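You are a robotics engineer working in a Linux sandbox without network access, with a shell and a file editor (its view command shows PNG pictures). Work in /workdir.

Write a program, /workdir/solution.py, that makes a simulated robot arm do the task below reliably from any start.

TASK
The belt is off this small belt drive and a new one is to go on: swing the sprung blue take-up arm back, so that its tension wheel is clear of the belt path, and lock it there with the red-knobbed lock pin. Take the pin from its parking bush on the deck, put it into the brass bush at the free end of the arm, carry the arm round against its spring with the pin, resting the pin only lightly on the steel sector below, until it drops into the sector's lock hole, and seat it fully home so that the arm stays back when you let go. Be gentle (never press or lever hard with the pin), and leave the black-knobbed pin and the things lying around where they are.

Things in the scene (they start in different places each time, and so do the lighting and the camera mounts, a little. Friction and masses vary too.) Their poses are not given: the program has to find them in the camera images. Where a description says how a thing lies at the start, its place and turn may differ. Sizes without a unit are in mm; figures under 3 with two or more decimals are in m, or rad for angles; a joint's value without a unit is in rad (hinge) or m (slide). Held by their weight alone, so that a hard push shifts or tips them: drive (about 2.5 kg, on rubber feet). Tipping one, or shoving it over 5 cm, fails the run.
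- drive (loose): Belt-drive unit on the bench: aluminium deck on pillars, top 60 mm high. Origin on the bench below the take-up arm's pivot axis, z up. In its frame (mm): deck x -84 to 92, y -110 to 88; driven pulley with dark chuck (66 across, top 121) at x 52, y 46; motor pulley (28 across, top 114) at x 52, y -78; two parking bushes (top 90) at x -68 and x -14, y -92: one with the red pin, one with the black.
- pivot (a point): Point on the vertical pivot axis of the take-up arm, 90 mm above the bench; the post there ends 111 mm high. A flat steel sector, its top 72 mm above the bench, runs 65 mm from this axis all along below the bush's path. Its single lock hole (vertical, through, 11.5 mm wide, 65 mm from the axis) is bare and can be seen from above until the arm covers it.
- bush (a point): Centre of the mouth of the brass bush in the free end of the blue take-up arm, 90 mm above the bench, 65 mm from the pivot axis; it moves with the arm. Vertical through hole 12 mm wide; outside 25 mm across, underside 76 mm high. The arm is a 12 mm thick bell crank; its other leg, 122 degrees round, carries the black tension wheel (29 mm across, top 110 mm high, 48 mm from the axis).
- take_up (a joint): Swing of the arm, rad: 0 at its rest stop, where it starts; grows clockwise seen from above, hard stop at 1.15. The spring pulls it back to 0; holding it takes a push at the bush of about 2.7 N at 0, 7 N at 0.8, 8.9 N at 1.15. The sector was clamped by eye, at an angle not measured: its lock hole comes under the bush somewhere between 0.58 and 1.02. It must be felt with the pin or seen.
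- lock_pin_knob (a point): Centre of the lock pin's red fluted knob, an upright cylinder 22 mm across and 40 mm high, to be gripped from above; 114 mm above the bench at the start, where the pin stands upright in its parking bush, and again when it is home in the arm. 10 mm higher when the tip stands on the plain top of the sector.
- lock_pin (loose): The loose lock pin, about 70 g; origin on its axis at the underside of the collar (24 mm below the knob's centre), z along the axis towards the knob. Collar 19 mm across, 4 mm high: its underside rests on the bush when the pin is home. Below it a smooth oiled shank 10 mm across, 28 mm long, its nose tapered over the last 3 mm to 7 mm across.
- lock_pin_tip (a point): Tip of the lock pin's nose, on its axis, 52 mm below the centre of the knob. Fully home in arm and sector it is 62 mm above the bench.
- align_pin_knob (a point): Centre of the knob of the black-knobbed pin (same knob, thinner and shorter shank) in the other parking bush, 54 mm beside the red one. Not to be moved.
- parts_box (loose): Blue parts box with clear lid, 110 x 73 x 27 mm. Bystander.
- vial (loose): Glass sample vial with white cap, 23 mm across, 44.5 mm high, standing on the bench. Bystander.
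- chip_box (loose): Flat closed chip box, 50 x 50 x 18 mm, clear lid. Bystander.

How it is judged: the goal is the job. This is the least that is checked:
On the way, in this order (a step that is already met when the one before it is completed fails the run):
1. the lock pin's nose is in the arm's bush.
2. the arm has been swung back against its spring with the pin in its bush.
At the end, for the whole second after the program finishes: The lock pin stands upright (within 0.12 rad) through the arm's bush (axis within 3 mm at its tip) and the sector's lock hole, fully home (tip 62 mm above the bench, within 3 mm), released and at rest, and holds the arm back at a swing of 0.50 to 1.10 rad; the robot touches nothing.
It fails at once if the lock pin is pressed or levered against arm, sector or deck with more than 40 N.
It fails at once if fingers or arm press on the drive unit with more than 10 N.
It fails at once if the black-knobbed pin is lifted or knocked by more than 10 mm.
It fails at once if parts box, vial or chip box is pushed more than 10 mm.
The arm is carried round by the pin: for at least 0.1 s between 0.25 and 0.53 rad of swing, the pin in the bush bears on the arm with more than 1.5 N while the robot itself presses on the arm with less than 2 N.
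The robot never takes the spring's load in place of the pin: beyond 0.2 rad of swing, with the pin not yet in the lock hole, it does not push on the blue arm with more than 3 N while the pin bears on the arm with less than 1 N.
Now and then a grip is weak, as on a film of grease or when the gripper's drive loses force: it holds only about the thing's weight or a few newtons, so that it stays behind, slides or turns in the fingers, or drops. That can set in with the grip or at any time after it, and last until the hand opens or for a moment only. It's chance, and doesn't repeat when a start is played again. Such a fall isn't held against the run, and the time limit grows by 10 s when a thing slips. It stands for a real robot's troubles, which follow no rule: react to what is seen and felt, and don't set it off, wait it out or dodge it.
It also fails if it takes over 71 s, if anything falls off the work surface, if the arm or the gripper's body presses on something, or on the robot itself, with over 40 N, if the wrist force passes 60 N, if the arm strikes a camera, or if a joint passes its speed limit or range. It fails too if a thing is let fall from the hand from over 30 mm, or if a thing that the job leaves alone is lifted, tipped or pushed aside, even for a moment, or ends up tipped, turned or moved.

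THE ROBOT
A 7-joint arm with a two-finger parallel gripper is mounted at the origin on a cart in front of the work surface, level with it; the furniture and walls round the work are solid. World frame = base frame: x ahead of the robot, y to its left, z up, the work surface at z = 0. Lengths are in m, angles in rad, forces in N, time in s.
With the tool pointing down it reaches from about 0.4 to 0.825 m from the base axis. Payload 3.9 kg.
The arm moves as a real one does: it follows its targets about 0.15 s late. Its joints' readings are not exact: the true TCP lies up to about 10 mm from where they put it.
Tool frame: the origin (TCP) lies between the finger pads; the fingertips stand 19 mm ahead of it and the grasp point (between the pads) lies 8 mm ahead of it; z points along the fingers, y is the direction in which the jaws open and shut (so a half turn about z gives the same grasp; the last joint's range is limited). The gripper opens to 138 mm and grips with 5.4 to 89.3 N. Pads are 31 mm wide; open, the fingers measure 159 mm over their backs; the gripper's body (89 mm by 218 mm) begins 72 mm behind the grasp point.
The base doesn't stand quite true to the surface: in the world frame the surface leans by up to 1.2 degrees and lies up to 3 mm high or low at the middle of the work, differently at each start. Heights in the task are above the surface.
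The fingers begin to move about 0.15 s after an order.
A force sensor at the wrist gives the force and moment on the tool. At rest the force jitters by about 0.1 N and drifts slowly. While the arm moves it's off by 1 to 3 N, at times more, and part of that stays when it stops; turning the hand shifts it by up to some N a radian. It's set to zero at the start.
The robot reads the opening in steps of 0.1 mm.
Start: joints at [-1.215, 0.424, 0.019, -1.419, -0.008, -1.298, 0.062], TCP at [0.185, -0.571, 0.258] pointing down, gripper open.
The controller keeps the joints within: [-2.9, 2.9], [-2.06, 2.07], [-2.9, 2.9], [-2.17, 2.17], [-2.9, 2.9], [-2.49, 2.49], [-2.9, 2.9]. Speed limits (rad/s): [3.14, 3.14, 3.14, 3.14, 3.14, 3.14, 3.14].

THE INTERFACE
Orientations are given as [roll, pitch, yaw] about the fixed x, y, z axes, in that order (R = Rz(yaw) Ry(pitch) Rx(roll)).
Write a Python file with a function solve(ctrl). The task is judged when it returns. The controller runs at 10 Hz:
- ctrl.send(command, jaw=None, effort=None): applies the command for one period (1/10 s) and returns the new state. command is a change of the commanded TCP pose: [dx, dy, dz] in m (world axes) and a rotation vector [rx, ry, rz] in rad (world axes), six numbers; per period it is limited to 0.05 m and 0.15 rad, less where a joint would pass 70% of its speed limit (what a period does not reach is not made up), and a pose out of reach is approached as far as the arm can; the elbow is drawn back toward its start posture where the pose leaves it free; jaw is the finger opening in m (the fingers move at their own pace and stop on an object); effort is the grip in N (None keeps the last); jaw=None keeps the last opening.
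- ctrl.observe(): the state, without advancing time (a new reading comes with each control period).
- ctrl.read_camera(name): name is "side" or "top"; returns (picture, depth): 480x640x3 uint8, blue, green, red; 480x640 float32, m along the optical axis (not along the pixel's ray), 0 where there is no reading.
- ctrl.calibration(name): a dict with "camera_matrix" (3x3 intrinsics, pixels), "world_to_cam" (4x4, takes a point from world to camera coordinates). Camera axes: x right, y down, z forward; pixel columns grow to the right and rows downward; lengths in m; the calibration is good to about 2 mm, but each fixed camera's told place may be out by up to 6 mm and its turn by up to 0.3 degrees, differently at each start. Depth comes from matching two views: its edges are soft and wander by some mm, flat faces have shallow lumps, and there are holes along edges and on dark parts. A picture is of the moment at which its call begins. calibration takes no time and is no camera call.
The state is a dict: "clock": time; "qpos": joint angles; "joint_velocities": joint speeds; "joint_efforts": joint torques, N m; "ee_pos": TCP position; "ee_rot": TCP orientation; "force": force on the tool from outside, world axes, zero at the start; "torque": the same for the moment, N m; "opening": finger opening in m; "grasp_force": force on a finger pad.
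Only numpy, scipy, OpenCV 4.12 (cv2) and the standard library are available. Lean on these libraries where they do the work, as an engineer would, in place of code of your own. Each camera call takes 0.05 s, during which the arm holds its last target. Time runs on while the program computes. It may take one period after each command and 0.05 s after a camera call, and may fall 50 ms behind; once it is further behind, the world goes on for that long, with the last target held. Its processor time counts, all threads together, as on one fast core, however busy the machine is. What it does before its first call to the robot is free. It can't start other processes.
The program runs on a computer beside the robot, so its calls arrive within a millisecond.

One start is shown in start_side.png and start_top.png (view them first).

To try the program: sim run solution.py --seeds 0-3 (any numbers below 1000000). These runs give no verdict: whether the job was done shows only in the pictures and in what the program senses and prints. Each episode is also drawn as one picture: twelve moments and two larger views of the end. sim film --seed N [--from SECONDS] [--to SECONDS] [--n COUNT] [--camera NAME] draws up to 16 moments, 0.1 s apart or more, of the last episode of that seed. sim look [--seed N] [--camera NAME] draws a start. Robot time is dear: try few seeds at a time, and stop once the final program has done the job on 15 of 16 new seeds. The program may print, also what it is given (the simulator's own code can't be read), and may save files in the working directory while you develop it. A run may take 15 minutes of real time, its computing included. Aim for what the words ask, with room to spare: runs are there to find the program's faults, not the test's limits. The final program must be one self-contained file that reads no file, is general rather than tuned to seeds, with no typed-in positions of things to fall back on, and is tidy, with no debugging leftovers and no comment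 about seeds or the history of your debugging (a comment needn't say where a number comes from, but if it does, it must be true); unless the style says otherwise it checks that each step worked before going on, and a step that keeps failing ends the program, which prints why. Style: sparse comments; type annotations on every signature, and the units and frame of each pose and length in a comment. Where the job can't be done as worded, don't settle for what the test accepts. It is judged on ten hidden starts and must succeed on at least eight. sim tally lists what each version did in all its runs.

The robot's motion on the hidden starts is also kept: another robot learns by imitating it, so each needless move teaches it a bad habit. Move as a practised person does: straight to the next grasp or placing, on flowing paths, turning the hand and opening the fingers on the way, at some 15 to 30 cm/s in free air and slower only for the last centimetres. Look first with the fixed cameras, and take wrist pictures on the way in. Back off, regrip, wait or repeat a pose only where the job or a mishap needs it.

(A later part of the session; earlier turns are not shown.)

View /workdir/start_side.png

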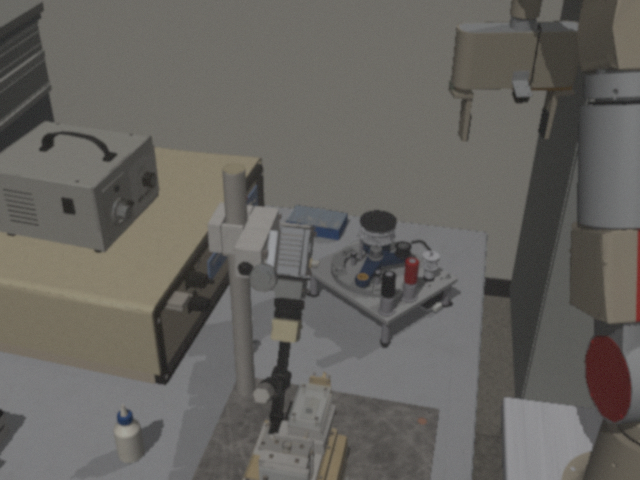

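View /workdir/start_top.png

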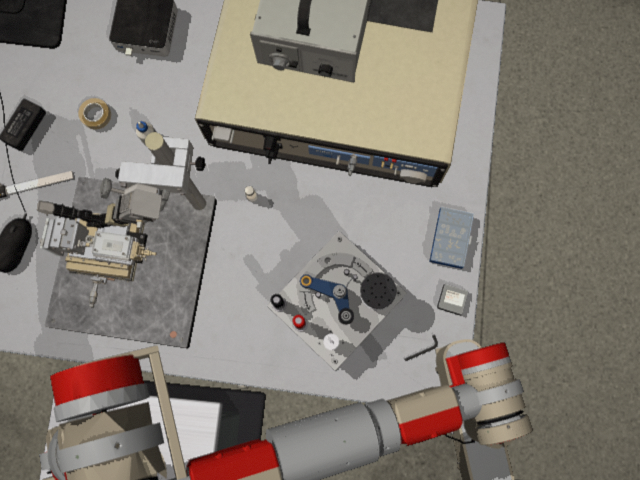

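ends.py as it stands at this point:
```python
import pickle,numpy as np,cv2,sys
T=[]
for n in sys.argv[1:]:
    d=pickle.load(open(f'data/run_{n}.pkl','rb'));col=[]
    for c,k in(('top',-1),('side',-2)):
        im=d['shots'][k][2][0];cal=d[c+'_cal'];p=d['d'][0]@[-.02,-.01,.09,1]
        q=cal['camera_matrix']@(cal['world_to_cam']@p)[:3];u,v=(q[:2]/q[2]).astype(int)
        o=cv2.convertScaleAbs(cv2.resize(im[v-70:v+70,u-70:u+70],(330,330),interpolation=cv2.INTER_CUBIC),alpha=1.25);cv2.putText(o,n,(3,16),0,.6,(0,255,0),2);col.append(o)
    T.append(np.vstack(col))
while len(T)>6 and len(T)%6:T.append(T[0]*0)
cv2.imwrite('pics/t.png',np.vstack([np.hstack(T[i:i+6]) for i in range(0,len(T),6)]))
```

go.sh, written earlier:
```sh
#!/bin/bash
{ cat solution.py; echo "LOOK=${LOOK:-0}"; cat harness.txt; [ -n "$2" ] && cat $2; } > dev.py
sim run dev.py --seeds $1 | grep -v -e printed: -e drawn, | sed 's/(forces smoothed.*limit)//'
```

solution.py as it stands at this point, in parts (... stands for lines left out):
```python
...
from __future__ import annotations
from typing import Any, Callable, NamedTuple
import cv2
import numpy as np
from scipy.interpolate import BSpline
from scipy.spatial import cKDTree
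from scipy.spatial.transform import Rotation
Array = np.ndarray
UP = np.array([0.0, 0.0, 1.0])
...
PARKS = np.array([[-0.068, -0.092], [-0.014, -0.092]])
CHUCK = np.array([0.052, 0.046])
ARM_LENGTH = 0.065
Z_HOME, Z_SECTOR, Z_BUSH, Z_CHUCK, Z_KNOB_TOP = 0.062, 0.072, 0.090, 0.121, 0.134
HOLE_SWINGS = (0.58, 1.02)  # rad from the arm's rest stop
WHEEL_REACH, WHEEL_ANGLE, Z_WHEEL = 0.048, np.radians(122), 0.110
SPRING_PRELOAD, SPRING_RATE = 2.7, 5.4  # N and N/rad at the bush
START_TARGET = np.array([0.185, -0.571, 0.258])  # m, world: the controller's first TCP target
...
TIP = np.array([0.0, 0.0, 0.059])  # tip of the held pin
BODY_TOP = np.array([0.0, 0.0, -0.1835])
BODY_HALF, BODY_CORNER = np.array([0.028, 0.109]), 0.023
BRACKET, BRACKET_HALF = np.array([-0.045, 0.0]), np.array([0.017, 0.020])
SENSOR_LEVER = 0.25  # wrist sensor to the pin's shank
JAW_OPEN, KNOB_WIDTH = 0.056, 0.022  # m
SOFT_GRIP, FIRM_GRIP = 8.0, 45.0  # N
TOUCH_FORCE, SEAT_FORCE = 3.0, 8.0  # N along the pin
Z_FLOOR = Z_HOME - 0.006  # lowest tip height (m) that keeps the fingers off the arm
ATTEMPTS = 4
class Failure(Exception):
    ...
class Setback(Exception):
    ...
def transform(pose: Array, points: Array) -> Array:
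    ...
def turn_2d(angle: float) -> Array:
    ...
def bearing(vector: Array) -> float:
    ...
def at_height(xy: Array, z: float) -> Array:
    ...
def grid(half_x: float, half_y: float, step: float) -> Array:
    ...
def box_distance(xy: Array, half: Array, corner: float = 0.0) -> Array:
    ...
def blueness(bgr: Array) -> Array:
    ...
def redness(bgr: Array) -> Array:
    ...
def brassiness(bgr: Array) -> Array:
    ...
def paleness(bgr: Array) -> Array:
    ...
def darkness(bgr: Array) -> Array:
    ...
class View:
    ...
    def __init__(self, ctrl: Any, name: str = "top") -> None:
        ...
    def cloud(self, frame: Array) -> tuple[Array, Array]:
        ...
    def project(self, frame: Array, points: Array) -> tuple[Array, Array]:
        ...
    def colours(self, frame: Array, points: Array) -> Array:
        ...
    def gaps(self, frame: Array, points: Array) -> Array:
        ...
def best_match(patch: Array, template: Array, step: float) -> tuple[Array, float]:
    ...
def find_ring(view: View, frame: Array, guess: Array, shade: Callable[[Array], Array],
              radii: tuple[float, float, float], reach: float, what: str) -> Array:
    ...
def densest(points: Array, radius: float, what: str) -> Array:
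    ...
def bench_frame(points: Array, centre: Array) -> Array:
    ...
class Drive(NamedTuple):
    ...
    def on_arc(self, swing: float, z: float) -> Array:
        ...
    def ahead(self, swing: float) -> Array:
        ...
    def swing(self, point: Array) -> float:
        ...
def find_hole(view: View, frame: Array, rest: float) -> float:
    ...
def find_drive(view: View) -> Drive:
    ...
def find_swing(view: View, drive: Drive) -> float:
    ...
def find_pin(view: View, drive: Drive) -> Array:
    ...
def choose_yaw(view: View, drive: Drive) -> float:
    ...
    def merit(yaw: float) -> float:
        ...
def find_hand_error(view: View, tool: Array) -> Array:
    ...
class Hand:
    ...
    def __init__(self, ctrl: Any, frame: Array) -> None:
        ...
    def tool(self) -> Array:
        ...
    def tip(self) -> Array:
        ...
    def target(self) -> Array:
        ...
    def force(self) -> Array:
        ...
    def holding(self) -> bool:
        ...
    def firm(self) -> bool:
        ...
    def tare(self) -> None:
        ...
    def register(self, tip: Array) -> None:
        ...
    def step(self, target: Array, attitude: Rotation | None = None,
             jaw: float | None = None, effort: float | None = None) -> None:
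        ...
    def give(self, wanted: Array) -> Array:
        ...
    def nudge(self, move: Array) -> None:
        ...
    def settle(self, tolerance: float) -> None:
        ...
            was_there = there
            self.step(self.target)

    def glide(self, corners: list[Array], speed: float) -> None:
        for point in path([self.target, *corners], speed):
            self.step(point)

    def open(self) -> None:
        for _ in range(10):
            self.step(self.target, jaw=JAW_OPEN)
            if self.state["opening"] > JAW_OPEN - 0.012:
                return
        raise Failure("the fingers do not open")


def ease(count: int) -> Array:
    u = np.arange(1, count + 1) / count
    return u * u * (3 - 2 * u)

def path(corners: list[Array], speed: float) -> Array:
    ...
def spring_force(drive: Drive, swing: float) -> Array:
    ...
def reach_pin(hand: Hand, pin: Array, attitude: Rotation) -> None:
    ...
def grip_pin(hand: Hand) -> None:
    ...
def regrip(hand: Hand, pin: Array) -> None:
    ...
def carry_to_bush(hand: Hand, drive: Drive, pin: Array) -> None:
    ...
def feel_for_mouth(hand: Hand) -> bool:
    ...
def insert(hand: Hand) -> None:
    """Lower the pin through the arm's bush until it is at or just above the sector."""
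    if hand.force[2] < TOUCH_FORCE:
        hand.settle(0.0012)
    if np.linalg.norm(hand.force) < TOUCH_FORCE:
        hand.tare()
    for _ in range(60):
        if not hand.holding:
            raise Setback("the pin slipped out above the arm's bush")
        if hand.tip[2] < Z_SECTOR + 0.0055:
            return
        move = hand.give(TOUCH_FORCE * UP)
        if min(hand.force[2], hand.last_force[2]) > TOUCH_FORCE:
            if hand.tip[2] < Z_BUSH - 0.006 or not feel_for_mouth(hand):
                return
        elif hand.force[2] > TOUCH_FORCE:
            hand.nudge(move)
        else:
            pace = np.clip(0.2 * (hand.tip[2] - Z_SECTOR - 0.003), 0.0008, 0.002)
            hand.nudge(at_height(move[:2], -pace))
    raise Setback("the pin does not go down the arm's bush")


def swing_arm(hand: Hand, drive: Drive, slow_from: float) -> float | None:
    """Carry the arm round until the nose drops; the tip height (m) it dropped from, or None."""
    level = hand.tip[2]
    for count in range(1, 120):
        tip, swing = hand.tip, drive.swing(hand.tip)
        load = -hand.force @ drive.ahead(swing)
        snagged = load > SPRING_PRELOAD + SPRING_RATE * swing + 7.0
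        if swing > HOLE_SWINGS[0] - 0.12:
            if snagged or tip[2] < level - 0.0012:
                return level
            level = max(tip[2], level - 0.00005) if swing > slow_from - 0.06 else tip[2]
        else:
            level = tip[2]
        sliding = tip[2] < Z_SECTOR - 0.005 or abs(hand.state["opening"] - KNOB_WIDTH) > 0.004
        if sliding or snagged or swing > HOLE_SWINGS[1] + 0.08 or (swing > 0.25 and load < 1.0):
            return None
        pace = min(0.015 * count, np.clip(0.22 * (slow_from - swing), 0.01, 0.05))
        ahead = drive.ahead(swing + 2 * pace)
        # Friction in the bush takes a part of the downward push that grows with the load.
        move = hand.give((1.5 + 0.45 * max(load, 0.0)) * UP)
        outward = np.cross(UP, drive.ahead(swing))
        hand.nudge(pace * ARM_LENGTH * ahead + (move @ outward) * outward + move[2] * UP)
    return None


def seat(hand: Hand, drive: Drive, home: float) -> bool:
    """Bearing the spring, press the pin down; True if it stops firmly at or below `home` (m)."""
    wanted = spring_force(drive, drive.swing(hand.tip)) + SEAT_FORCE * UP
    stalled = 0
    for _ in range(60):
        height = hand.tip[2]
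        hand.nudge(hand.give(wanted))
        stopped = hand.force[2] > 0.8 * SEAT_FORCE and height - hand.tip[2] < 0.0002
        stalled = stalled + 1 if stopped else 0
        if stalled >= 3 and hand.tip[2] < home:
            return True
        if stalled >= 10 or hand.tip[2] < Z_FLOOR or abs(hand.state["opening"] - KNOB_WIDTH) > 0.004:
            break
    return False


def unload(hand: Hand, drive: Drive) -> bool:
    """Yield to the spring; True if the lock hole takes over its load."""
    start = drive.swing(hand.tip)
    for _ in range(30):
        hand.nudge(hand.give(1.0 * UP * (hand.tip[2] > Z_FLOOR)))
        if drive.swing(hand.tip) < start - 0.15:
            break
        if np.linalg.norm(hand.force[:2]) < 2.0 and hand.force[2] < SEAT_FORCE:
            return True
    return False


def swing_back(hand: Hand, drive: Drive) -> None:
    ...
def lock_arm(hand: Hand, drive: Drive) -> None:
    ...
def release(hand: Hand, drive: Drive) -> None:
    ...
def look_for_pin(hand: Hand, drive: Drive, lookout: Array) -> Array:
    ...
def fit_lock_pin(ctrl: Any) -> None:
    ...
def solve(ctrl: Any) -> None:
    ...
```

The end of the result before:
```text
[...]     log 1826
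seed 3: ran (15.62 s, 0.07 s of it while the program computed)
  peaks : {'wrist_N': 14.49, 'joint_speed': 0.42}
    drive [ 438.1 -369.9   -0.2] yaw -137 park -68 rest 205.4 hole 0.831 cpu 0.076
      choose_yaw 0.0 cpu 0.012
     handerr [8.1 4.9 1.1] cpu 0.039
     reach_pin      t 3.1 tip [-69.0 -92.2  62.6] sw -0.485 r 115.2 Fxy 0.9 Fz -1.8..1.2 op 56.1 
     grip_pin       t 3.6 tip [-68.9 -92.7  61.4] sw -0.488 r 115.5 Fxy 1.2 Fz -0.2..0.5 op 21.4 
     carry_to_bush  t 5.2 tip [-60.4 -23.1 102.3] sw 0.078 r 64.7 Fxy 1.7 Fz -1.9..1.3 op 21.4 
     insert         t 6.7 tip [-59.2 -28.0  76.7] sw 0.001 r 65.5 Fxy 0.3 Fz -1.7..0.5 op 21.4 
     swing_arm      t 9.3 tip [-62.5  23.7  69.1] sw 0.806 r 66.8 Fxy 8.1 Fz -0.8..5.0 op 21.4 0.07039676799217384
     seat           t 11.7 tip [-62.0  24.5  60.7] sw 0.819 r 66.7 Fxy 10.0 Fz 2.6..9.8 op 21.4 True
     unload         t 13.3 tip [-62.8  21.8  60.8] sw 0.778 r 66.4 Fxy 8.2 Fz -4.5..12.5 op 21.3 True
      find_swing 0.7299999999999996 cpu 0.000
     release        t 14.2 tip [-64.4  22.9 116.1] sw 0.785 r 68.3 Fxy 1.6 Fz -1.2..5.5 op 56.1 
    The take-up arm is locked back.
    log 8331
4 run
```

```bash
cd /workdir; grep -v reach data/log_1595.txt | cut -c1-110; python3 ends.py 2682 1595 1826 8331; ls pics
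```

View /workdir/pics/t.png

```text
grip_pin 3.3 cmd [-14.0 -92.0  62.0] tip [-13.3 -91.9  61.9] sw -0.980 r 92.9 F [-0.0 -0.1 -0.1] op 56.1 g 0.0
grip_pin 3.4 cmd [-14.0 -92.0  62.0] tip [-13.5 -92.1  61.7] sw -0.979 r 93.0 F [ 0.0 -0.1  0.0] op 50.1 g 0.0
grip_pin 3.5 cmd [-14.0 -92.0  62.0] tip [-13.9 -92.3  61.5] sw -0.975 r 93.3 F [0.0 0.0 0.2] op 26.6 g 0.0
grip_pin 3.6 cmd [-14.0 -92.0  62.0] tip [-13.9 -92.3  61.4] sw -0.975 r 93.4 F [0.2 0.1 1.1] op 21.7 g 8.0
grip_pin 3.7 cmd [-14.0 -92.0  62.0] tip [-14.0 -92.3  61.4] sw -0.974 r 93.4 F [0.4 0.1 2.2] op 21.2 g 45.0
carry_to 3.8 cmd [-14.0 -91.7  64.0] tip [-14.0 -92.0  62.0] sw -0.973 r 93.1 F [0.6 0.1 2.5] op 21.2 g 45.0
carry_to 3.9 cmd [-14.0 -91.7  67.9] tip [-14.0 -92.0  62.0] sw -0.973 r 93.0 F [0.7 0.1 1.9] op 21.2 g 45.0
carry_to 4.0 cmd [-14.0 -91.7  74.0] tip [-14.5 -93.1  62.2] sw -0.970 r 94.3 F [ 0.9  2.2 -4.0] op 21.2 g 45.
carry_to 4.1 cmd [-14.0 -91.8  82.0] tip [-14.5 -93.2  66.9] sw -0.970 r 94.3 F [ 0.6  1.7 -2.4] op 21.2 g 45.
carry_to 4.2 cmd [-14.0 -91.9  91.5] tip [-14.6 -93.2  75.3] sw -0.969 r 94.3 F [ 0.4  1.1 -1.6] op 21.2 g 45.
carry_to 4.3 cmd [-14.0 -91.9 102.3] tip [-14.6 -93.1  85.4] sw -0.969 r 94.2 F [ 0.2  0.5 -1.3] op 21.2 g 45.
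carry_to 4.4 cmd [-14.0 -92.0 114.1] tip [-14.7 -93.2  96.5] sw -0.968 r 94.4 F [-0.0 -0.0 -0.7] op 21.2 g 45.
carry_to 4.5 cmd [-19.1 -84.7 120.4] tip [-14.8 -92.8 108.2] sw -0.966 r 93.9 F [ 0.2  0.0 -0.1] op 21.2 g 45.
carry_to 4.6 cmd [-26.3 -74.4 121.6] tip [-17.6 -88.8 116.3] sw -0.929 r 90.5 F [ 0.1 -0.0 -1.0] op 21.2 g 45.
carry_to 4.7 cmd [-33.6 -63.9 122.0] tip [-22.0 -78.5 123.1] sw -0.851 r 81.5 F [ 0.4 -0.0  0.5] op 21.2 g 45.
carry_to 4.8 cmd [-40.7 -53.8 121.9] tip [-30.7 -68.4 123.7] sw -0.703 r 75.0 F [-0.2 -0.2 -0.3] op 21.2 g 45.
carry_to 4.9 cmd [-47.4 -44.1 121.2] tip [-38.1 -58.1 123.0] sw -0.544 r 69.5 F [-0.0  0.0 -0.6] op 21.2 g 45.
carry_to 5.0 cmd [-53.5 -35.4 119.6] tip [-45.0 -48.3 121.8] sw -0.374 r 66.0 F [-0.0  0.1 -0.5] op 21.2 g 45.
carry_to 5.1 cmd [-58.3 -28.6 115.2] tip [-51.3 -39.1 119.8] sw -0.205 r 64.5 F [-0.1  0.1 -0.7] op 21.2 g 45.
carry_to 5.2 cmd [-58.6 -28.1 107.3] tip [-56.4 -31.0 115.8] sw -0.057 r 64.4 F [-0.2  0.1 -0.5] op 21.2 g 45.
carry_to 5.3 cmd [-58.6 -28.1 101.3] tip [-59.8 -28.2 109.9] sw 0.005 r 66.2 F [-0.1  0.0 -1.9] op 21.2 g 45.0
carry_to 5.4 cmd [-58.6 -28.1  97.4] tip [-61.7 -26.3 105.6] sw 0.043 r 67.1 F [-0.1 -0.3 -1.6] op 21.2 g 45.0
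carry_to 5.5 cmd [-58.6 -28.1  96.0] tip [-62.3 -21.4 101.7] sw 0.116 r 65.9 F [-0.1  0.5 -0.3] op 21.2 g 45.0
insert   5.6 cmd [-58.6 -28.1  96.0] tip [-61.6 -26.3  98.1] sw 0.043 r 67.0 F [-0.1 -0.0 -1.3] op 21.2 g 45.0
insert   5.7 cmd [-58.6 -28.1  96.0] tip [-59.8 -27.4  96.7] sw 0.017 r 65.8 F [-0.0  0.1 -1.1] op 21.2 g 45.0
insert   5.8 cmd [-58.6 -28.1  96.0] tip [-58.3 -27.4  96.3] sw 0.007 r 64.4 F [-0.1  0.0 -0.8] op 21.2 g 45.0
insert   5.9 cmd [-58.6 -28.1  96.0] tip [-56.9 -27.7  96.0] sw -0.007 r 63.3 F [-0.0  0.0 -1.0] op 21.2 g 45.
insert   6.0 cmd [-58.6 -28.1  96.0] tip [-56.4 -27.9  95.8] sw -0.013 r 63.0 F [ 0.1 -0.0 -0.9] op 21.2 g 45.
insert   6.1 cmd [-58.6 -28.1  96.0] tip [-57.8 -28.0  95.7] sw -0.004 r 64.3 F [-0.1  0.1 -0.7] op 21.2 g 45.
insert   6.2 cmd [-58.6 -28.1  96.0] tip [-58.4 -28.0  95.6] sw -0.001 r 64.7 F [-0.0  0.0 -1.0] op 21.2 g 45.
insert   6.3 cmd [-58.6 -28.1  94.0] tip [-58.7 -28.0  95.4] sw 0.002 r 65.0 F [-0.0 -0.0  0.2] op 21.2 g 45.0
insert   6.4 cmd [-58.6 -28.1  92.0] tip [-59.0 -27.4  94.2] sw 0.012 r 65.0 F [ 0.0  0.1 -0.0] op 21.2 g 45.0
insert   6.5 cmd [-58.6 -28.0  90.0] tip [-59.1 -28.0  92.2] sw 0.003 r 65.4 F [-0.0  0.0 -0.2] op 21.2 g 45.0
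insert   6.6 cmd [-58.6 -28.0  88.0] tip [-59.0 -28.2  90.3] sw 0.001 r 65.4 F [ 0.0 -0.0  0.1] op 21.2 g 45.0
insert   6.7 cmd [-58.6 -28.0  86.0] tip [-59.1 -28.0  88.3] sw 0.003 r 65.4 F [ 0.0 -0.0  0.2] op 21.2 g 45.0
insert   6.8 cmd [-58.6 -28.0  84.0] tip [-59.0 -28.0  86.3] sw 0.003 r 65.3 F [ 0.0 -0.0  0.2] op 21.2 g 45.0
insert   6.9 cmd [-58.6 -28.1  82.0] tip [-59.0 -28.0  84.3] sw 0.004 r 65.3 F [0.0 0.0 0.1] op 21.2 g 45.0
insert   7.0 cmd [-58.6 -28.0  80.1] tip [-59.0 -28.0  82.3] sw 0.003 r 65.3 F [0.0 0.0 0.3] op 21.2 g 45.0
insert   7.1 cmd [-58.6 -28.0  78.7] tip [-59.0 -28.0  80.4] sw 0.003 r 65.3 F [0.0 0.0 0.2] op 21.2 g 45.0
insert   7.2 cmd [-58.6 -28.0  77.6] tip [-58.9 -28.0  78.9] sw 0.003 r 65.2 F [ 0.0  0.0 -0.1] op 21.2 g 45.0
insert   7.3 cmd [-58.6 -28.0  76.8] tip [-58.9 -27.9  77.6] sw 0.004 r 65.2 F [ 0.0  0.0 -0.0] op 21.2 g 45.0
insert   7.4 cmd [-58.6 -28.0  76.0] tip [-58.9 -27.9  76.7] sw 0.004 r 65.2 F [0.0 0.0 0.3] op 21.2 g 45.0
swing_ar 7.5 cmd [-59.0 -27.1  75.9] tip [-58.9 -27.9  75.9] sw 0.004 r 65.2 F [ 0.1 -0.0  0.2] op 21.2 g 45.0
swing_ar 7.6 cmd [-59.7 -25.3  75.7] tip [-59.2 -28.0  75.1] sw 0.005 r 65.4 F [ 0.1 -0.0  0.4] op 21.2 g 45.0
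swing_ar 7.7 cmd [-60.7 -22.6  75.6] tip [-59.6 -28.4  73.7] sw 0.003 r 66.0 F [0.0 0.0 0.3] op 21.2 g 45.0
swing_ar 7.8 cmd [-61.8 -19.5  75.4] tip [-60.3 -27.6  72.4] sw 0.016 r 66.3 F [ 0.1 -0.2 -0.1] op 21.2 g 45.0
swing_ar 7.9 cmd [-62.9 -16.4  75.1] tip [-60.6 -25.9  72.5] sw 0.042 r 65.9 F [ 0.4 -3.5 -0.0] op 21.2 g 45.0
swing_ar 8.0 cmd [-64.2 -13.5  74.8] tip [-61.8 -21.8  72.7] sw 0.107 r 65.5 F [-0.2 -3.8 -0.9] op 21.2 g 45.0
swing_ar 8.1 cmd [-65.4 -10.5  74.1] tip [-62.8 -17.8  72.9] sw 0.171 r 65.3 F [-0.3 -4.2 -0.9] op 21.2 g 45.0
swing_ar 8.2 cmd [-66.2  -7.4  73.5] tip [-63.7 -13.9  73.0] sw 0.232 r 65.2 F [-0.2 -4.6 -0.4] op 21.2 g 45.0
swing_ar 8.3 cmd [-66.9  -4.2  73.1] tip [-65.0  -9.8  72.9] sw 0.296 r 65.8 F [ 0.3 -4.7  0.3] op 21.2 g 45.0
swing_ar 8.4 cmd [-67.0  -1.0  72.8] tip [-65.9  -6.2  72.8] sw 0.353 r 66.2 F [ 1.0 -4.9  1.4] op 21.2 g 45.0
swing_ar 8.5 cmd [-66.7   2.3  72.7] tip [-66.3  -2.8  72.6] sw 0.404 r 66.3 F [ 1.5 -5.2  1.1] op 21.2 g 45.0
swing_ar 8.6 cmd [-66.2   5.6  72.3] tip [-66.5   0.2  72.4] sw 0.450 r 66.5 F [ 1.8 -5.5  1.3] op 21.2 g 45.0
swing_ar 8.7 cmd [-65.4   8.8  72.0] tip [-66.5   3.3  72.1] sw 0.496 r 66.6 F [ 1.8 -5.8  1.7] op 21.2 g 45.0
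swing_ar 8.8 cmd [-64.5  12.0  71.8] tip [-66.2   6.3  71.8] sw 0.541 r 66.5 F [ 1.5 -6.0  1.9] op 21.2 g 45.0
swing_ar 8.9 cmd [-63.6  15.2  71.5] tip [-65.8   9.3  71.4] sw 0.586 r 66.5 F [ 1.1 -6.4  2.3] op 21.2 g 45.0
swing_ar 9.0 cmd [-62.5  18.3  71.4] tip [-65.3  12.2  71.1] sw 0.630 r 66.4 F [ 0.7 -6.8  2.5] op 21.2 g 45.0
swing_ar 9.1 cmd [-61.3  21.2  71.2] tip [-64.6  14.7  71.1] sw 0.671 r 66.3 F [ 0.3 -7.9  4.3] op 21.2 g 45.1
swing_ar 9.2 cmd [-60.2  23.5  71.4] tip [-63.9  17.3  71.0] sw 0.711 r 66.2 F [-0.1 -8.6  5.4] op 21.2 g 45.1
swing_ar 9.3 cmd [-59.2  25.2  71.7] tip [-63.2  19.5  71.0] sw 0.746 r 66.1 F [-0.5 -8.9  4.8] op 21.2 g 45.1
swing_ar 9.4 cmd [-58.4  26.5  71.5] tip [-62.5  21.4  71.0] sw 0.776 r 66.1 F [-0.8 -8.8  4.7] op 21.2 g 45.1
swing_ar 9.5 cmd [-57.6  27.3  71.4] tip [-62.0  22.8  71.0] sw 0.798 r 66.1 F [-0.7 -8.9  4.9] op 21.2 g 45.1
swing_ar 9.6 cmd [-56.9  27.8  71.3] tip [-61.7  23.8  70.9] sw 0.815 r 66.1 F [-0.7 -8.9  5.4] op 21.2 g 45.1
swing_ar 9.7 cmd [-56.2  28.2  71.4] tip [-61.4  24.6  70.9] sw 0.828 r 66.1 F [-0.7 -8.6  4.7] op 21.2 g 45.1
swing_ar 9.8 cmd [-55.5  28.6  71.2] tip [-61.2  25.2  70.8] sw 0.837 r 66.2 F [-0.6 -8.4  4.5] op 21.2 g 45.1
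swing_ar 9.9 cmd [-54.7  29.0  71.1] tip [-61.0  25.9  70.6] sw 0.848 r 66.3 F [-0.6 -7.5  2.7] op 21.2 g 45.1
swing_ar 10.0 cmd [-54.1  29.4  70.5] tip [-60.8  26.3  70.3] sw 0.854 r 66.3 F [-0.7 -7.7  2.5] op 21.2 g 45.
swing_ar 10.1 cmd [-53.4  29.8  70.2] tip [-60.7  26.5  69.9] sw 0.858 r 66.3 F [-0.6 -7.7  2.8] op 21.2 g 45.
swing_ar 10.2 cmd [-52.6  30.2  70.0] tip [-60.6  26.8  69.5] sw 0.863 r 66.3 F [-0.6 -7.7  3.1] op 21.2 g 45.
seat     10.3 cmd [-52.2  30.0  69.4] tip [-60.5  27.1  69.2] sw 0.868 r 66.3 F [-0.7 -7.6  2.6] op 21.2 g 45.
seat     10.4 cmd [-51.7  29.8  68.6] tip [-60.5  27.1  68.8] sw 0.868 r 66.3 F [-0.6 -7.4  2.7] op 21.2 g 45.
seat     10.5 cmd [-51.2  29.7  67.9] tip [-60.5  27.0  68.5] sw 0.867 r 66.3 F [-0.6 -7.3  2.7] op 21.2 g 45.
seat     10.6 cmd [-50.8  29.6  67.2] tip [-60.4  27.0  68.2] sw 0.866 r 66.2 F [-1.1 -7.2  2.8] op 21.2 g 45.
seat     10.7 cmd [-50.5  29.6  66.6] tip [-60.3  27.1  67.9] sw 0.869 r 66.1 F [-1.4 -7.3  2.8] op 21.2 g 45.
seat     10.8 cmd [-50.2  29.4  65.9] tip [-60.0  27.5  67.5] sw 0.876 r 66.0 F [-1.4 -7.4  2.8] op 21.2 g 45.
seat     10.9 cmd [-49.9  29.3  65.2] tip [-59.8  28.0  67.2] sw 0.884 r 66.1 F [-1.4 -7.5  3.0] op 21.2 g 45.
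seat     11.0 cmd [-49.6  29.1  64.6] tip [-59.6  28.5  66.9] sw 0.892 r 66.1 F [-1.4 -7.6  3.0] op 21.2 g 45.
seat     11.1 cmd [-49.3  28.9  64.0] tip [-59.5  28.6  66.6] sw 0.895 r 66.0 F [-1.6 -8.1  3.1] op 21.2 g 45.
seat     11.2 cmd [-49.1  28.5  63.3] tip [-59.4  28.7  66.3] sw 0.896 r 66.0 F [-2.0 -8.7  3.1] op 21.2 g 45.
seat     11.3 cmd [-49.0  28.0  62.7] tip [-59.4  28.8  66.2] sw 0.898 r 66.0 F [-2.1 -9.5  3.5] op 21.2 g 45.
seat     11.4 cmd [-48.8  27.3  62.2] tip [-59.3  28.8  65.9] sw 0.898 r 66.0 F [-2.2 -9.3  3.5] op 21.2 g 45.
seat     11.5 cmd [-48.7  26.8  61.6] tip [-59.4  28.7  65.1] sw 0.897 r 66.0 F [-2.2 -8.7  3.4] op 21.2 g 45.
seat     11.6 cmd [-48.5  26.5  61.0] tip [-59.4  28.6  64.5] sw 0.896 r 65.9 F [-2.2 -8.2  3.0] op 21.2 g 45.
seat     11.7 cmd [-48.4  26.3  60.3] tip [-59.4  28.6  64.0] sw 0.895 r 65.9 F [-2.3 -8.0  2.9] op 21.2 g 45.
seat     11.8 cmd [-48.2  26.1  59.6] tip [-59.4  28.6  63.5] sw 0.895 r 65.9 F [-2.3 -7.9  2.9] op 21.2 g 45.
seat     11.9 cmd [-48.1  25.9  58.9] tip [-59.4  28.5  63.1] sw 0.894 r 65.9 F [-2.3 -7.8  2.9] op 21.2 g 45.
seat     12.0 cmd [-48.0  25.7  58.3] tip [-59.4  28.5  62.6] sw 0.894 r 65.9 F [-2.3 -7.7  3.2] op 21.2 g 45.
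seat     12.1 cmd [-47.8  25.6  57.7] tip [-59.4  28.5  61.7] sw 0.894 r 65.9 F [-2.6 -7.4  2.9] op 21.2 g 45.
seat     12.2 cmd [-47.8  25.5  57.0] tip [-59.4  28.5  61.1] sw 0.894 r 65.8 F [-2.8 -7.4  4.0] op 21.2 g 45.
seat     12.3 cmd [-47.8  25.4  56.7] tip [-59.4  28.5  61.1] sw 0.894 r 65.8 F [-2.9 -8.0  6.4] op 21.2 g 45.
seat     12.4 cmd [-47.8  25.0  57.0] tip [-59.4  28.5  61.0] sw 0.894 r 65.8 F [-2.9 -8.2  7.7] op 21.2 g 45.
seat     12.5 cmd [-47.8  24.6  57.2] tip [-59.4  28.5  61.0] sw 0.894 r 65.9 F [-2.9 -8.1  9.1] op 21.2 g 45.
unload   12.6 cmd [-48.4  23.0  58.5] tip [-59.4  28.5  60.9] sw 0.894 r 65.8 F [-3.0 -7.7 10.7] op 21.2 g 45.
unload   12.7 cmd [-49.0  21.6  60.1] tip [-59.4  28.4  60.8] sw 0.893 r 65.9 F [-3.1 -6.8 13.4] op 21.2 g 45.
unload   12.8 cmd [-49.6  20.4  62.1] tip [-59.5  28.1  60.9] sw 0.888 r 65.8 F [-3.1 -5.3 10.7] op 21.2 g 45.
unload   12.9 cmd [-50.3  19.6  62.8] tip [-60.1  26.9  61.0] sw 0.867 r 65.8 F [-2.8 -4.6  5.7] op 21.2 g 45.
unload   13.0 cmd [-50.7  18.9  62.4] tip [-60.3  26.6  61.1] sw 0.862 r 65.9 F [-1.9 -2.3  3.7] op 21.2 g 45.
unload   13.1 cmd [-51.0  18.9  62.4] tip [-60.3  26.4  61.2] sw 0.859 r 65.8 F [-2.2  0.1  2.3] op 21.2 g 45.
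unload   13.2 cmd [-51.4  19.4  62.3] tip [-60.1  26.4  61.2] sw 0.861 r 65.6 F [-3.9  0.1  2.2] op 21.2 g 45.
unload   13.3 cmd [-52.6  19.4  62.4] tip [-59.6  26.1  61.4] sw 0.859 r 65.1 F [-5.8  2.5 -0.2] op 21.2 g 45.
unload   13.4 cmd [-54.1  20.4  61.7] tip [-59.6  26.1  61.4] sw 0.859 r 65.1 F [-5.4  2.6 -0.4] op 21.2 g 45.
unload   13.5 cmd [-55.1  20.9  61.5] tip [-59.6  26.1  61.4] sw 0.859 r 65.1 F [-5.4  2.7 -0.5] op 21.2 g 45.
unload   13.6 cmd [-56.2  21.5  61.3] tip [-59.6  26.1  61.4] sw 0.859 r 65.1 F [-4.9  2.7 -0.6] op 21.2 g 45.
unload   13.7 cmd [-57.1  22.0  61.1] tip [-59.7  26.1  61.4] sw 0.858 r 65.2 F [-3.9  2.8 -1.0] op 21.2 g 45.
unload   13.8 cmd [-57.7  22.6  60.7] tip [-59.9  26.1  61.4] sw 0.857 r 65.3 F [-3.2  3.8 -2.2] op 21.2 g 45.
unload   13.9 cmd [-58.2  23.6  60.1] tip [-59.9  26.0  61.4] sw 0.856 r 65.3 F [-3.3  4.9 -3.3] op 21.2 g 45.
unload   14.0 cmd [-58.8  24.8  59.3] tip [-59.9  26.0  61.4] sw 0.856 r 65.3 F [-2.8  4.9 -3.3] op 21.2 g 45.
unload   14.1 cmd [-59.3  25.7  58.7] tip [-60.0  26.0  61.3] sw 0.856 r 65.4 F [-2.3  3.7  0.4] op 21.2 g 45.
unload   14.2 cmd [-59.7  26.3  59.4] tip [-60.0  26.1  61.2] sw 0.857 r 65.4 F [-2.2  2.3  4.6] op 21.2 g 45.
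unload   14.3 cmd [-60.1  26.4  60.7] tip [-60.0  26.2  61.1] sw 0.858 r 65.4 F [-2.3  1.4  6.2] op 21.2 g 45.
unload   14.4 cmd [-60.5  26.5  61.7] tip [-60.0  26.2  61.1] sw 0.858 r 65.4 F [-2.1  1.3  5.3] op 21.2 g 45.
unload   14.5 cmd [-60.9  26.8  62.1] tip [-60.0  26.2  61.1] sw 0.858 r 65.5 F [-1.6  1.5  3.6] op 21.2 g 45.
unload   14.6 cmd [-61.2  27.1  62.1] tip [-60.1  26.2  61.1] sw 0.857 r 65.5 F [-1.2  1.4  2.9] op 21.2 g 45.
release  14.7 cmd [-61.2  27.1  62.1] tip [-60.2  26.2  61.1] sw 0.857 r 65.6 F [-0.9  1.1  2.7] op 21.2 g 45.
release  14.8 cmd [-61.2  27.1  62.1] tip [-59.9  25.3  60.8] sw 0.846 r 65.0 F [-0.0  0.0  0.1] op 27.1 g 0.0
release  14.9 cmd [-61.2  27.1  62.1] tip [-59.0  23.7  60.8] sw 0.828 r 63.6 F [ 0.0 -0.0  1.3] op 49.0 g 0.0
release  15.0 cmd [-61.1  27.1  67.2] tip [-58.1  23.5  60.8] sw 0.831 r 62.7 F [ 0.0 -0.0  0.5] op 55.2 g 0.0
release  15.1 cmd [-60.9  26.9  80.0] tip [-57.1  24.6  62.7] sw 0.853 r 62.2 F [0.1 0.1 0.4] op 55.9 g 0.0
release  15.2 cmd [-60.6  26.7  96.6] tip [-55.6  25.6  70.8] sw 0.879 r 61.2 F [-0.1  0.1 -0.9] op 55.9 g 0.0
release  15.3 cmd [-60.4  26.4 113.2] tip [-56.6  26.5  86.9] sw 0.884 r 62.4 F [-0.3  0.1  0.5] op 56.1 g 0.0
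release  15.4 cmd [-60.2  26.2 126.0] tip [-58.0  26.8 103.4] sw 0.880 r 63.9 F [-0.1  0.0  0.8] op 56.1 g 0.0
release  15.5 cmd [-60.1  26.2 131.1] tip [-58.4  26.9 117.3] sw 0.877 r 64.3 F [0.1 0.0 2.1] op 56.1 g 0.0
film_11_2.png
film_11_3.png
film_15_0.png
film_15_1.png
film_15_2.png
film_15_3.png
film_8_2.png
film_8_3.png
film_9_4.png
h.png
s.png
t.png
```

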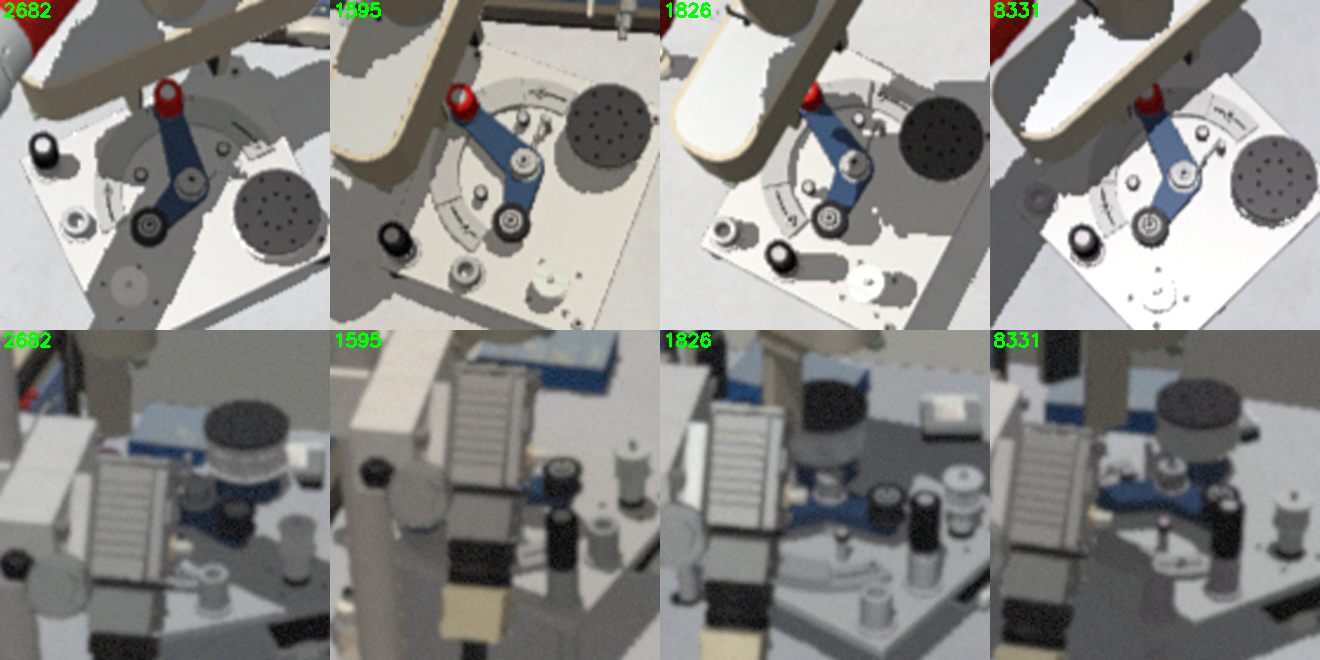

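```bash
cd /workdir; python3 - <<'E'
s=open('solution.py').read()
def R(a,b):
    global s
    assert s.count(a)==1,a
    s=s.replace(a,b)
R("hand.tip[2] < Z_SECTOR + 0.0055","hand.tip[2] < Z_SECTOR + 0.0035")
R("0.2 * (hand.tip[2] - Z_SECTOR - 0.003), 0.0008, 0.002)","0.2 * (hand.tip[2] - Z_SECTOR - 0.002), 0.0008, 0.002)")
R("hand.give((1.5 + 0.45 * max","hand.give((2.2 + 0.35 * max")
R('''        hand.nudge(hand.give(wanted))
''','''        free = height > home + 0.0025 and hand.force[2] < 0.6 * SEAT_FORCE
        hand.nudge(hand.give(wanted) - 0.0006 * free * UP)
''')
R('''        if np.linalg.norm(hand.force[:2]) < 2.0 and hand.force[2] < SEAT_FORCE:
''','''        if hand.force @ drive.ahead(start) > -2.0 and hand.force[2] < 0.5 * SEAT_FORCE:
''')
R('''    def open(self) -> None:
        for _ in range(10):
            self.step(self.target, jaw=JAW_OPEN)
''','''    def open(self) -> None:
        """Open where the hand is, taking out the lead its target has built up under load."""
        here = self.tip
        self.step(self.target, jaw=JAW_OPEN)
        for _ in range(15):
            self.step(here)
''')
open('solution.py','w').write(s)
E
./go.sh 4-13 | grep -v -e reach_pin -e release -e choose_yaw.0.0
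```

```text
seed 4: ran (14.52 s, 0.07 s of it while the program computed)
  peaks : {'wrist_N': 14.21, 'joint_speed': 0.44}
    drive [ 469.8 -331.1   -3.1] yaw -152 park -68 rest 205.3 hole 0.735 cpu 0.082
     handerr [ 7.9  1.1 -6.5] cpu 0.040
     grip_pin       t 3.9 tip [-68.1 -92.4  61.7] sw -0.494 r 114.8 Fxy 0.7 Fz -0.2..0.2 op 21.3 
     carry_to_bush  t 5.5 tip [-62.6 -22.6 102.5] sw 0.096 r 66.6 Fxy 1.9 Fz -2.9..-0.0 op 21.3 
     insert         t 7.1 tip [-59.2 -27.9  75.2] sw 0.002 r 65.5 Fxy 0.2 Fz -1.4..0.2 op 21.3 
     swing_arm      t 10.0 tip [-63.7  20.5  69.6] sw 0.753 r 66.9 Fxy 7.9 Fz -1.3..5.1 op 21.3 0.07102447823036162
     seat           t 11.5 tip [-63.7  20.9  61.4] sw 0.758 r 67.1 Fxy 10.5 Fz 2.5..11.2 op 21.3 True
     unload         t 12.2 tip [-64.0  18.8  61.7] sw 0.727 r 66.7 Fxy 8.1 Fz -0.6..11.8 op 21.3 True
      find_swing 0.6899999999999996 cpu 0.000
    The take-up arm is locked back.
    log 2736
seed 5: ran (16.82 s, 0.07 s of it while the program computed)
  peaks : {'wrist_N': 15.31, 'joint_speed': 0.42}
    drive [ 455.5 -362.7    4.0] yaw -142 park -68 rest 205.5 hole 1.004 cpu 0.078
     handerr [6.5 1.9 1.1] cpu 0.034
     grip_pin       t 3.7 tip [-68.8 -93.0  61.5] sw -0.489 r 115.7 Fxy 2.5 Fz -0.3..2.0 op 21.3 
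     carry_to_bush  t 5.3 tip [-61.0 -22.5 102.4] sw 0.092 r 65.0 Fxy 1.8 Fz -1.7..1.5 op 21.7 
     insert         t 6.9 tip [-59.2 -28.3  75.2] sw -0.000 r 65.6 Fxy 0.3 Fz -1.4..0.4 op 21.7 
     grip_pin       t 8.1 tip [-58.9 -28.1  71.5] sw 0.001 r 65.3 Fxy 0.2 Fz -0.1..0.7 op 21.2 
     regrip         t 8.1 tip [-58.9 -28.1  71.5] sw 0.001 r 65.3 Fxy 0.4 Fz -0.1..1.1 op 21.2 
     swing_arm      t 11.4 tip [-56.4  33.4  69.3] sw 0.980 r 65.5 Fxy 10.5 Fz 0.3..12.3 op 21.2 0.07074908012126008
     seat           t 12.9 tip [-55.8  34.6  61.0] sw 1.000 r 65.7 Fxy 10.9 Fz 2.4..10.8 op 21.2 True
     unload         t 14.5 tip [-57.3  32.5  62.9] sw 0.961 r 65.9 Fxy 9.1 Fz -5.6..11.7 op 21.2 True
      find_swing 0.9299999999999996 cpu 0.000
    The take-up arm is locked back.
    log 9266
seed 6: ran (15.22 s, 0.07 s of it while the program computed)
  peaks : {'wrist_N': 13.04, 'joint_speed': 0.42}
    drive [ 454.7 -368.8    6.0] yaw -141 park -68 rest 205.4 hole 0.804 cpu 0.064
     handerr [6.5 3.0 2.0] cpu 0.044
     grip_pin       t 3.7 tip [-69.7 -93.1  61.4] sw -0.486 r 116.3 Fxy 0.9 Fz -1.3..-0.3 op 21.4 
     carry_to_bush  t 5.3 tip [-60.7 -21.7 102.5] sw 0.100 r 64.4 Fxy 1.4 Fz -2.3..1.2 op 21.4 
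     insert         t 7.4 tip [-59.2 -28.6  75.3] sw -0.008 r 65.7 Fxy 0.7 Fz -1.5..0.6 op 21.2 
     swing_arm      t 10.0 tip [-61.9  20.4  72.1] sw 0.760 r 65.2 Fxy 8.4 Fz 0.3..14.1 op 21.2 0.07357371791255563
     seat           t 11.5 tip [-61.7  21.0  63.7] sw 0.771 r 65.1 Fxy 10.2 Fz 2.5..11.2 op 21.2 True
     unload         t 12.9 tip [-62.3  18.8  66.6] sw 0.736 r 65.1 Fxy 8.0 Fz -3.1..12.1 op 21.2 True
      find_swing 0.6799999999999996 cpu 0.000
    The take-up arm is locked back.
    log 8550
seed 7: ran (15.11 s, 0.06 s of it while the program computed)
  peaks : {'wrist_N': 15.67, 'joint_speed': 0.43}
    drive [ 436.3 -369.9    6.2] yaw -129 park -14 rest 205.6 hole 0.996 cpu 0.064
     handerr [ 6.0 -0.1  3.1] cpu 0.047
     grip_pin       t 3.2 tip [-15.5 -92.5  61.5] sw -0.959 r 93.8 Fxy 1.7 Fz -0.5..0.6 op 21.5 
     carry_to_bush  t 5.0 tip [-59.7 -21.6 101.8] sw 0.099 r 63.5 Fxy 1.3 Fz -2.3..0.6 op 21.7 
     insert         t 6.6 tip [-59.1 -29.3  75.4] sw -0.014 r 66.0 Fxy 1.3 Fz -1.4..1.9 op 21.7 
     grip_pin       t 7.8 tip [-58.9 -29.0  71.2] sw -0.012 r 65.6 Fxy 0.6 Fz -0.0..0.6 op 21.2 
     regrip         t 7.8 tip [-58.9 -29.0  71.2] sw -0.012 r 65.6 Fxy 0.6 Fz -0.0..0.9 op 21.2 
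     swing_arm      t 10.6 tip [-56.6  31.1  68.9] sw 0.948 r 64.6 Fxy 10.3 Fz 0.6..7.8 op 21.3 0.07016773860042334
     seat           t 12.1 tip [-55.9  31.9  60.3] sw 0.964 r 64.4 Fxy 11.8 Fz 2.4..10.0 op 21.3 True
     unload         t 12.8 tip [-57.0  29.8  60.7] sw 0.927 r 64.3 Fxy 9.3 Fz -4.7..12.7 op 21.2 True
      find_swing 0.9199999999999996 cpu 0.000
    The take-up arm is locked back.
    log 0946
seed 8: ran (14.12 s, 0.07 s of it while the program computed)
  peaks : {'wrist_N': 14.88, 'joint_speed': 0.42}
    drive [ 417.2 -374.1   -0.4] yaw -135 park -68 rest 205.0 hole 0.931 cpu 0.065
     handerr [7.5 3.1 0.1] cpu 0.037
     grip_pin       t 3.5 tip [-68.1 -92.3  61.6] sw -0.498 r 114.7 Fxy 0.7 Fz -0.1..1.1 op 21.2 
     carry_to_bush  t 5.1 tip [-58.9 -23.6 102.4] sw 0.056 r 63.4 Fxy 1.4 Fz -2.2..0.9 op 21.2 
     insert         t 6.8 tip [-59.4 -27.6  75.2] sw 0.002 r 65.5 Fxy 0.2 Fz -1.4..0.2 op 21.2 
     swing_arm      t 9.5 tip [-60.3  28.8  70.2] sw 0.883 r 66.8 Fxy 9.9 Fz -0.5..9.0 op 21.2 0.07144957280244302
     seat           t 11.0 tip [-59.9  29.5  61.7] sw 0.895 r 66.7 Fxy 11.2 Fz 2.4..10.1 op 21.2 True
     unload         t 11.8 tip [-60.2  27.3  62.1] sw 0.862 r 66.1 Fxy 8.8 Fz -2.0..13.0 op 21.2 True
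      find_swing 0.8199999999999995 cpu 0.000
    The take-up arm is locked back.
    log 5804
seed 9: ran (14.81 s, 0.06 s of it while the program computed)
  peaks : {'wrist_N': 13.05, 'joint_speed': 0.35}
    drive [ 444.1 -321.6   11.7] yaw -118 park -68 rest 205.4 hole 0.938 cpu 0.050
     handerr [2.5 4.5 6.8] cpu 0.028
     grip_pin       t 3.7 tip [-68.2 -92.6  61.4] sw -0.492 r 115.0 Fxy 0.2 Fz -2.4..2.7 op 21.2 
     carry_to_bush  t 5.3 tip [-58.7 -23.3 102.3] sw 0.066 r 63.2 Fxy 1.6 Fz -2.0..3.2 op 21.2 
     insert         t 7.2 tip [-59.1 -27.8  75.2] sw 0.004 r 65.3 Fxy 0.8 Fz -0.9..0.3 op 21.2 
     swing_arm      t 10.2 tip [-59.5  30.1  69.4] sw 0.912 r 66.7 Fxy 9.6 Fz -1.7..6.3 op 21.3 0.0706027843662485
     seat           t 11.9 tip [-58.5  31.1  60.9] sw 0.932 r 66.3 Fxy 10.9 Fz 2.8..9.8 op 21.3 True
     unload         t 12.5 tip [-59.6  29.0  61.2] sw 0.896 r 66.2 Fxy 8.7 Fz 1.7..13.3 op 21.2 True
      find_swing 0.8799999999999996 cpu 0.000
    The take-up arm is locked back.
    log 0851
seed 10: ran (14.21 s, 0.06 s of it while the program computed)
  peaks : {'wrist_N': 12.85, 'joint_speed': 0.46}
    drive [ 408.3 -354.1   -0.6] yaw -138 park -14 rest 205.3 hole 0.992 cpu 0.057
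     handerr [ 4.0  1.0 -2.7] cpu 0.036
     grip_pin       t 3.3 tip [-15.4 -92.2  61.5] sw -0.963 r 93.5 Fxy 0.6 Fz -1.4..1.0 op 21.2 
     carry_to_bush  t 5.1 tip [-61.4 -22.0 101.8] sw 0.099 r 65.2 Fxy 3.2 Fz -2.5..0.4 op 21.2 
     insert         t 6.7 tip [-59.4 -27.9  75.3] sw 0.003 r 65.6 Fxy 0.3 Fz -1.4..0.7 op 21.2 
     swing_arm      t 9.7 tip [-57.3  33.3  69.4] sw 0.969 r 66.3 Fxy 9.4 Fz -0.3..6.0 op 21.2 0.07076986120028456
     seat           t 11.3 tip [-57.3  33.4  61.1] sw 0.971 r 66.3 Fxy 11.8 Fz 3.4..10.5 op 21.2 True
     unload         t 11.9 tip [-58.3  31.4  61.3] sw 0.937 r 66.3 Fxy 9.4 Fz 1.1..11.5 op 21.2 True
      find_swing 0.8999999999999996 cpu 0.000
    The take-up arm is locked back.
    log 4645
seed 11: ran (15.42 s, 0.07 s of it while the program computed)
  peaks : {'wrist_N': 13.06, 'joint_speed': 0.4}
    drive [ 463.7 -306.8   -5.1] yaw -154 park -68 rest 205.2 hole 0.946 cpu 0.058
      choose_yaw 0.19999999999999996 cpu 0.020
     handerr [10.3  2.0 -3.4] cpu 0.042
     grip_pin       t 4.0 tip [-68.3 -92.4  61.6] sw -0.495 r 114.9 Fxy 0.2 Fz -0.1..1.2 op 21.2 
     carry_to_bush  t 5.6 tip [-62.1 -22.3 102.4] sw 0.096 r 66.0 Fxy 2.2 Fz -2.1..1.4 op 21.2 
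     insert         t 7.2 tip [-59.2 -27.9  75.2] sw -0.001 r 65.5 Fxy 0.2 Fz -1.8..0.3 op 21.2 
     swing_arm      t 10.6 tip [-57.5  32.9  70.0] sw 0.960 r 66.2 Fxy 9.4 Fz -0.5..7.4 op 21.2 0.07122667559000465
     seat           t 12.3 tip [-57.9  32.9  61.7] sw 0.956 r 66.5 Fxy 11.1 Fz 2.9..9.4 op 21.2 True
     unload         t 13.1 tip [-58.5  30.6  62.0] sw 0.922 r 66.0 Fxy 8.7 Fz -1.1..11.2 op 21.2 True
      find_swing 0.8699999999999996 cpu 0.000
    The take-up arm is locked back.
    log 3230
seed 12: ran (14.7 s, 0.05 s of it while the program computed)
  peaks : {'wrist_N': 11.6, 'joint_speed': 0.35}
    drive [ 459.9 -284.0    3.3] yaw -119 park -68 rest 205.4 hole 0.781 cpu 0.043
     handerr [ 4.5 -1.1  1.0] cpu 0.039
     grip_pin       t 3.8 tip [-67.1 -92.9  61.3] sw -0.502 r 114.6 Fxy 1.2 Fz -1.2..2.5 op 21.3 
     carry_to_bush  t 5.3 tip [-58.3 -22.8 102.2] sw 0.069 r 62.6 Fxy 1.6 Fz -3.0..3.0 op 21.3 
     insert         t 7.0 tip [-59.1 -27.7  75.2] sw 0.004 r 65.2 Fxy 0.4 Fz -1.9..1.0 op 21.3 
     swing_arm      t 9.8 tip [-63.5  21.7  69.5] sw 0.773 r 67.1 Fxy 7.8 Fz -0.7..4.8 op 21.3 0.0706715625759213
     seat           t 11.8 tip [-63.2  21.0  61.1] sw 0.763 r 66.6 Fxy 11.1 Fz 3.4..9.6 op 21.3 True
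     unload         t 12.3 tip [-64.0  18.9  61.3] sw 0.730 r 66.7 Fxy 7.6 Fz 0.7..12.1 op 21.3 True
      find_swing 0.7099999999999996 cpu 0.000
    The take-up arm is locked back.
    log 6636
seed 13: ran (15.82 s, 0.07 s of it while the program computed)
  peaks : {'wrist_N': 14.1, 'joint_speed': 0.38}
    drive [ 457.1 -351.8   -0.5] yaw -130 park -68 rest 205.1 hole 0.642 cpu 0.071
     handerr [ 2.0  2.5 -0.9] cpu 0.032
     grip_pin       t 3.7 tip [-68.2 -93.5  61.2] sw -0.503 r 115.8 Fxy 3.0 Fz -0.1..1.3 op 21.4 
     grip_pin       t 6.1 tip [-68.4 -92.1  61.6] sw -0.494 r 114.7 Fxy 0.6 Fz -0.1..1.2 op 21.2 
     regrip         t 6.1 tip [-68.4 -92.1  61.6] sw -0.494 r 114.7 Fxy 0.7 Fz -0.7..1.5 op 21.2 
     carry_to_bush  t 7.7 tip [-57.3 -22.1 102.7] sw 0.070 r 61.4 Fxy 1.8 Fz -2.4..1.5 op 21.2 
     insert         t 9.3 tip [-59.6 -27.9  75.2] sw 0.001 r 65.8 Fxy 0.4 Fz -1.0..0.2 op 21.2 
     swing_arm      t 11.4 tip [-66.3   9.8  71.7] sw 0.584 r 67.0 Fxy 7.2 Fz -0.6..13.9 op 21.2 0.07303723580259014
     seat           t 12.9 tip [-65.8  11.3  63.1] sw 0.608 r 66.7 Fxy 8.9 Fz 1.6..10.4 op 21.2 True
     unload         t 13.5 tip [-65.8   9.2  63.7] sw 0.577 r 66.5 Fxy 7.2 Fz -3.3..13.2 op 21.2 True
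      find_swing 0.5299999999999997 cpu 0.000
    The take-up arm is locked back.
    log 1569
10 run
```

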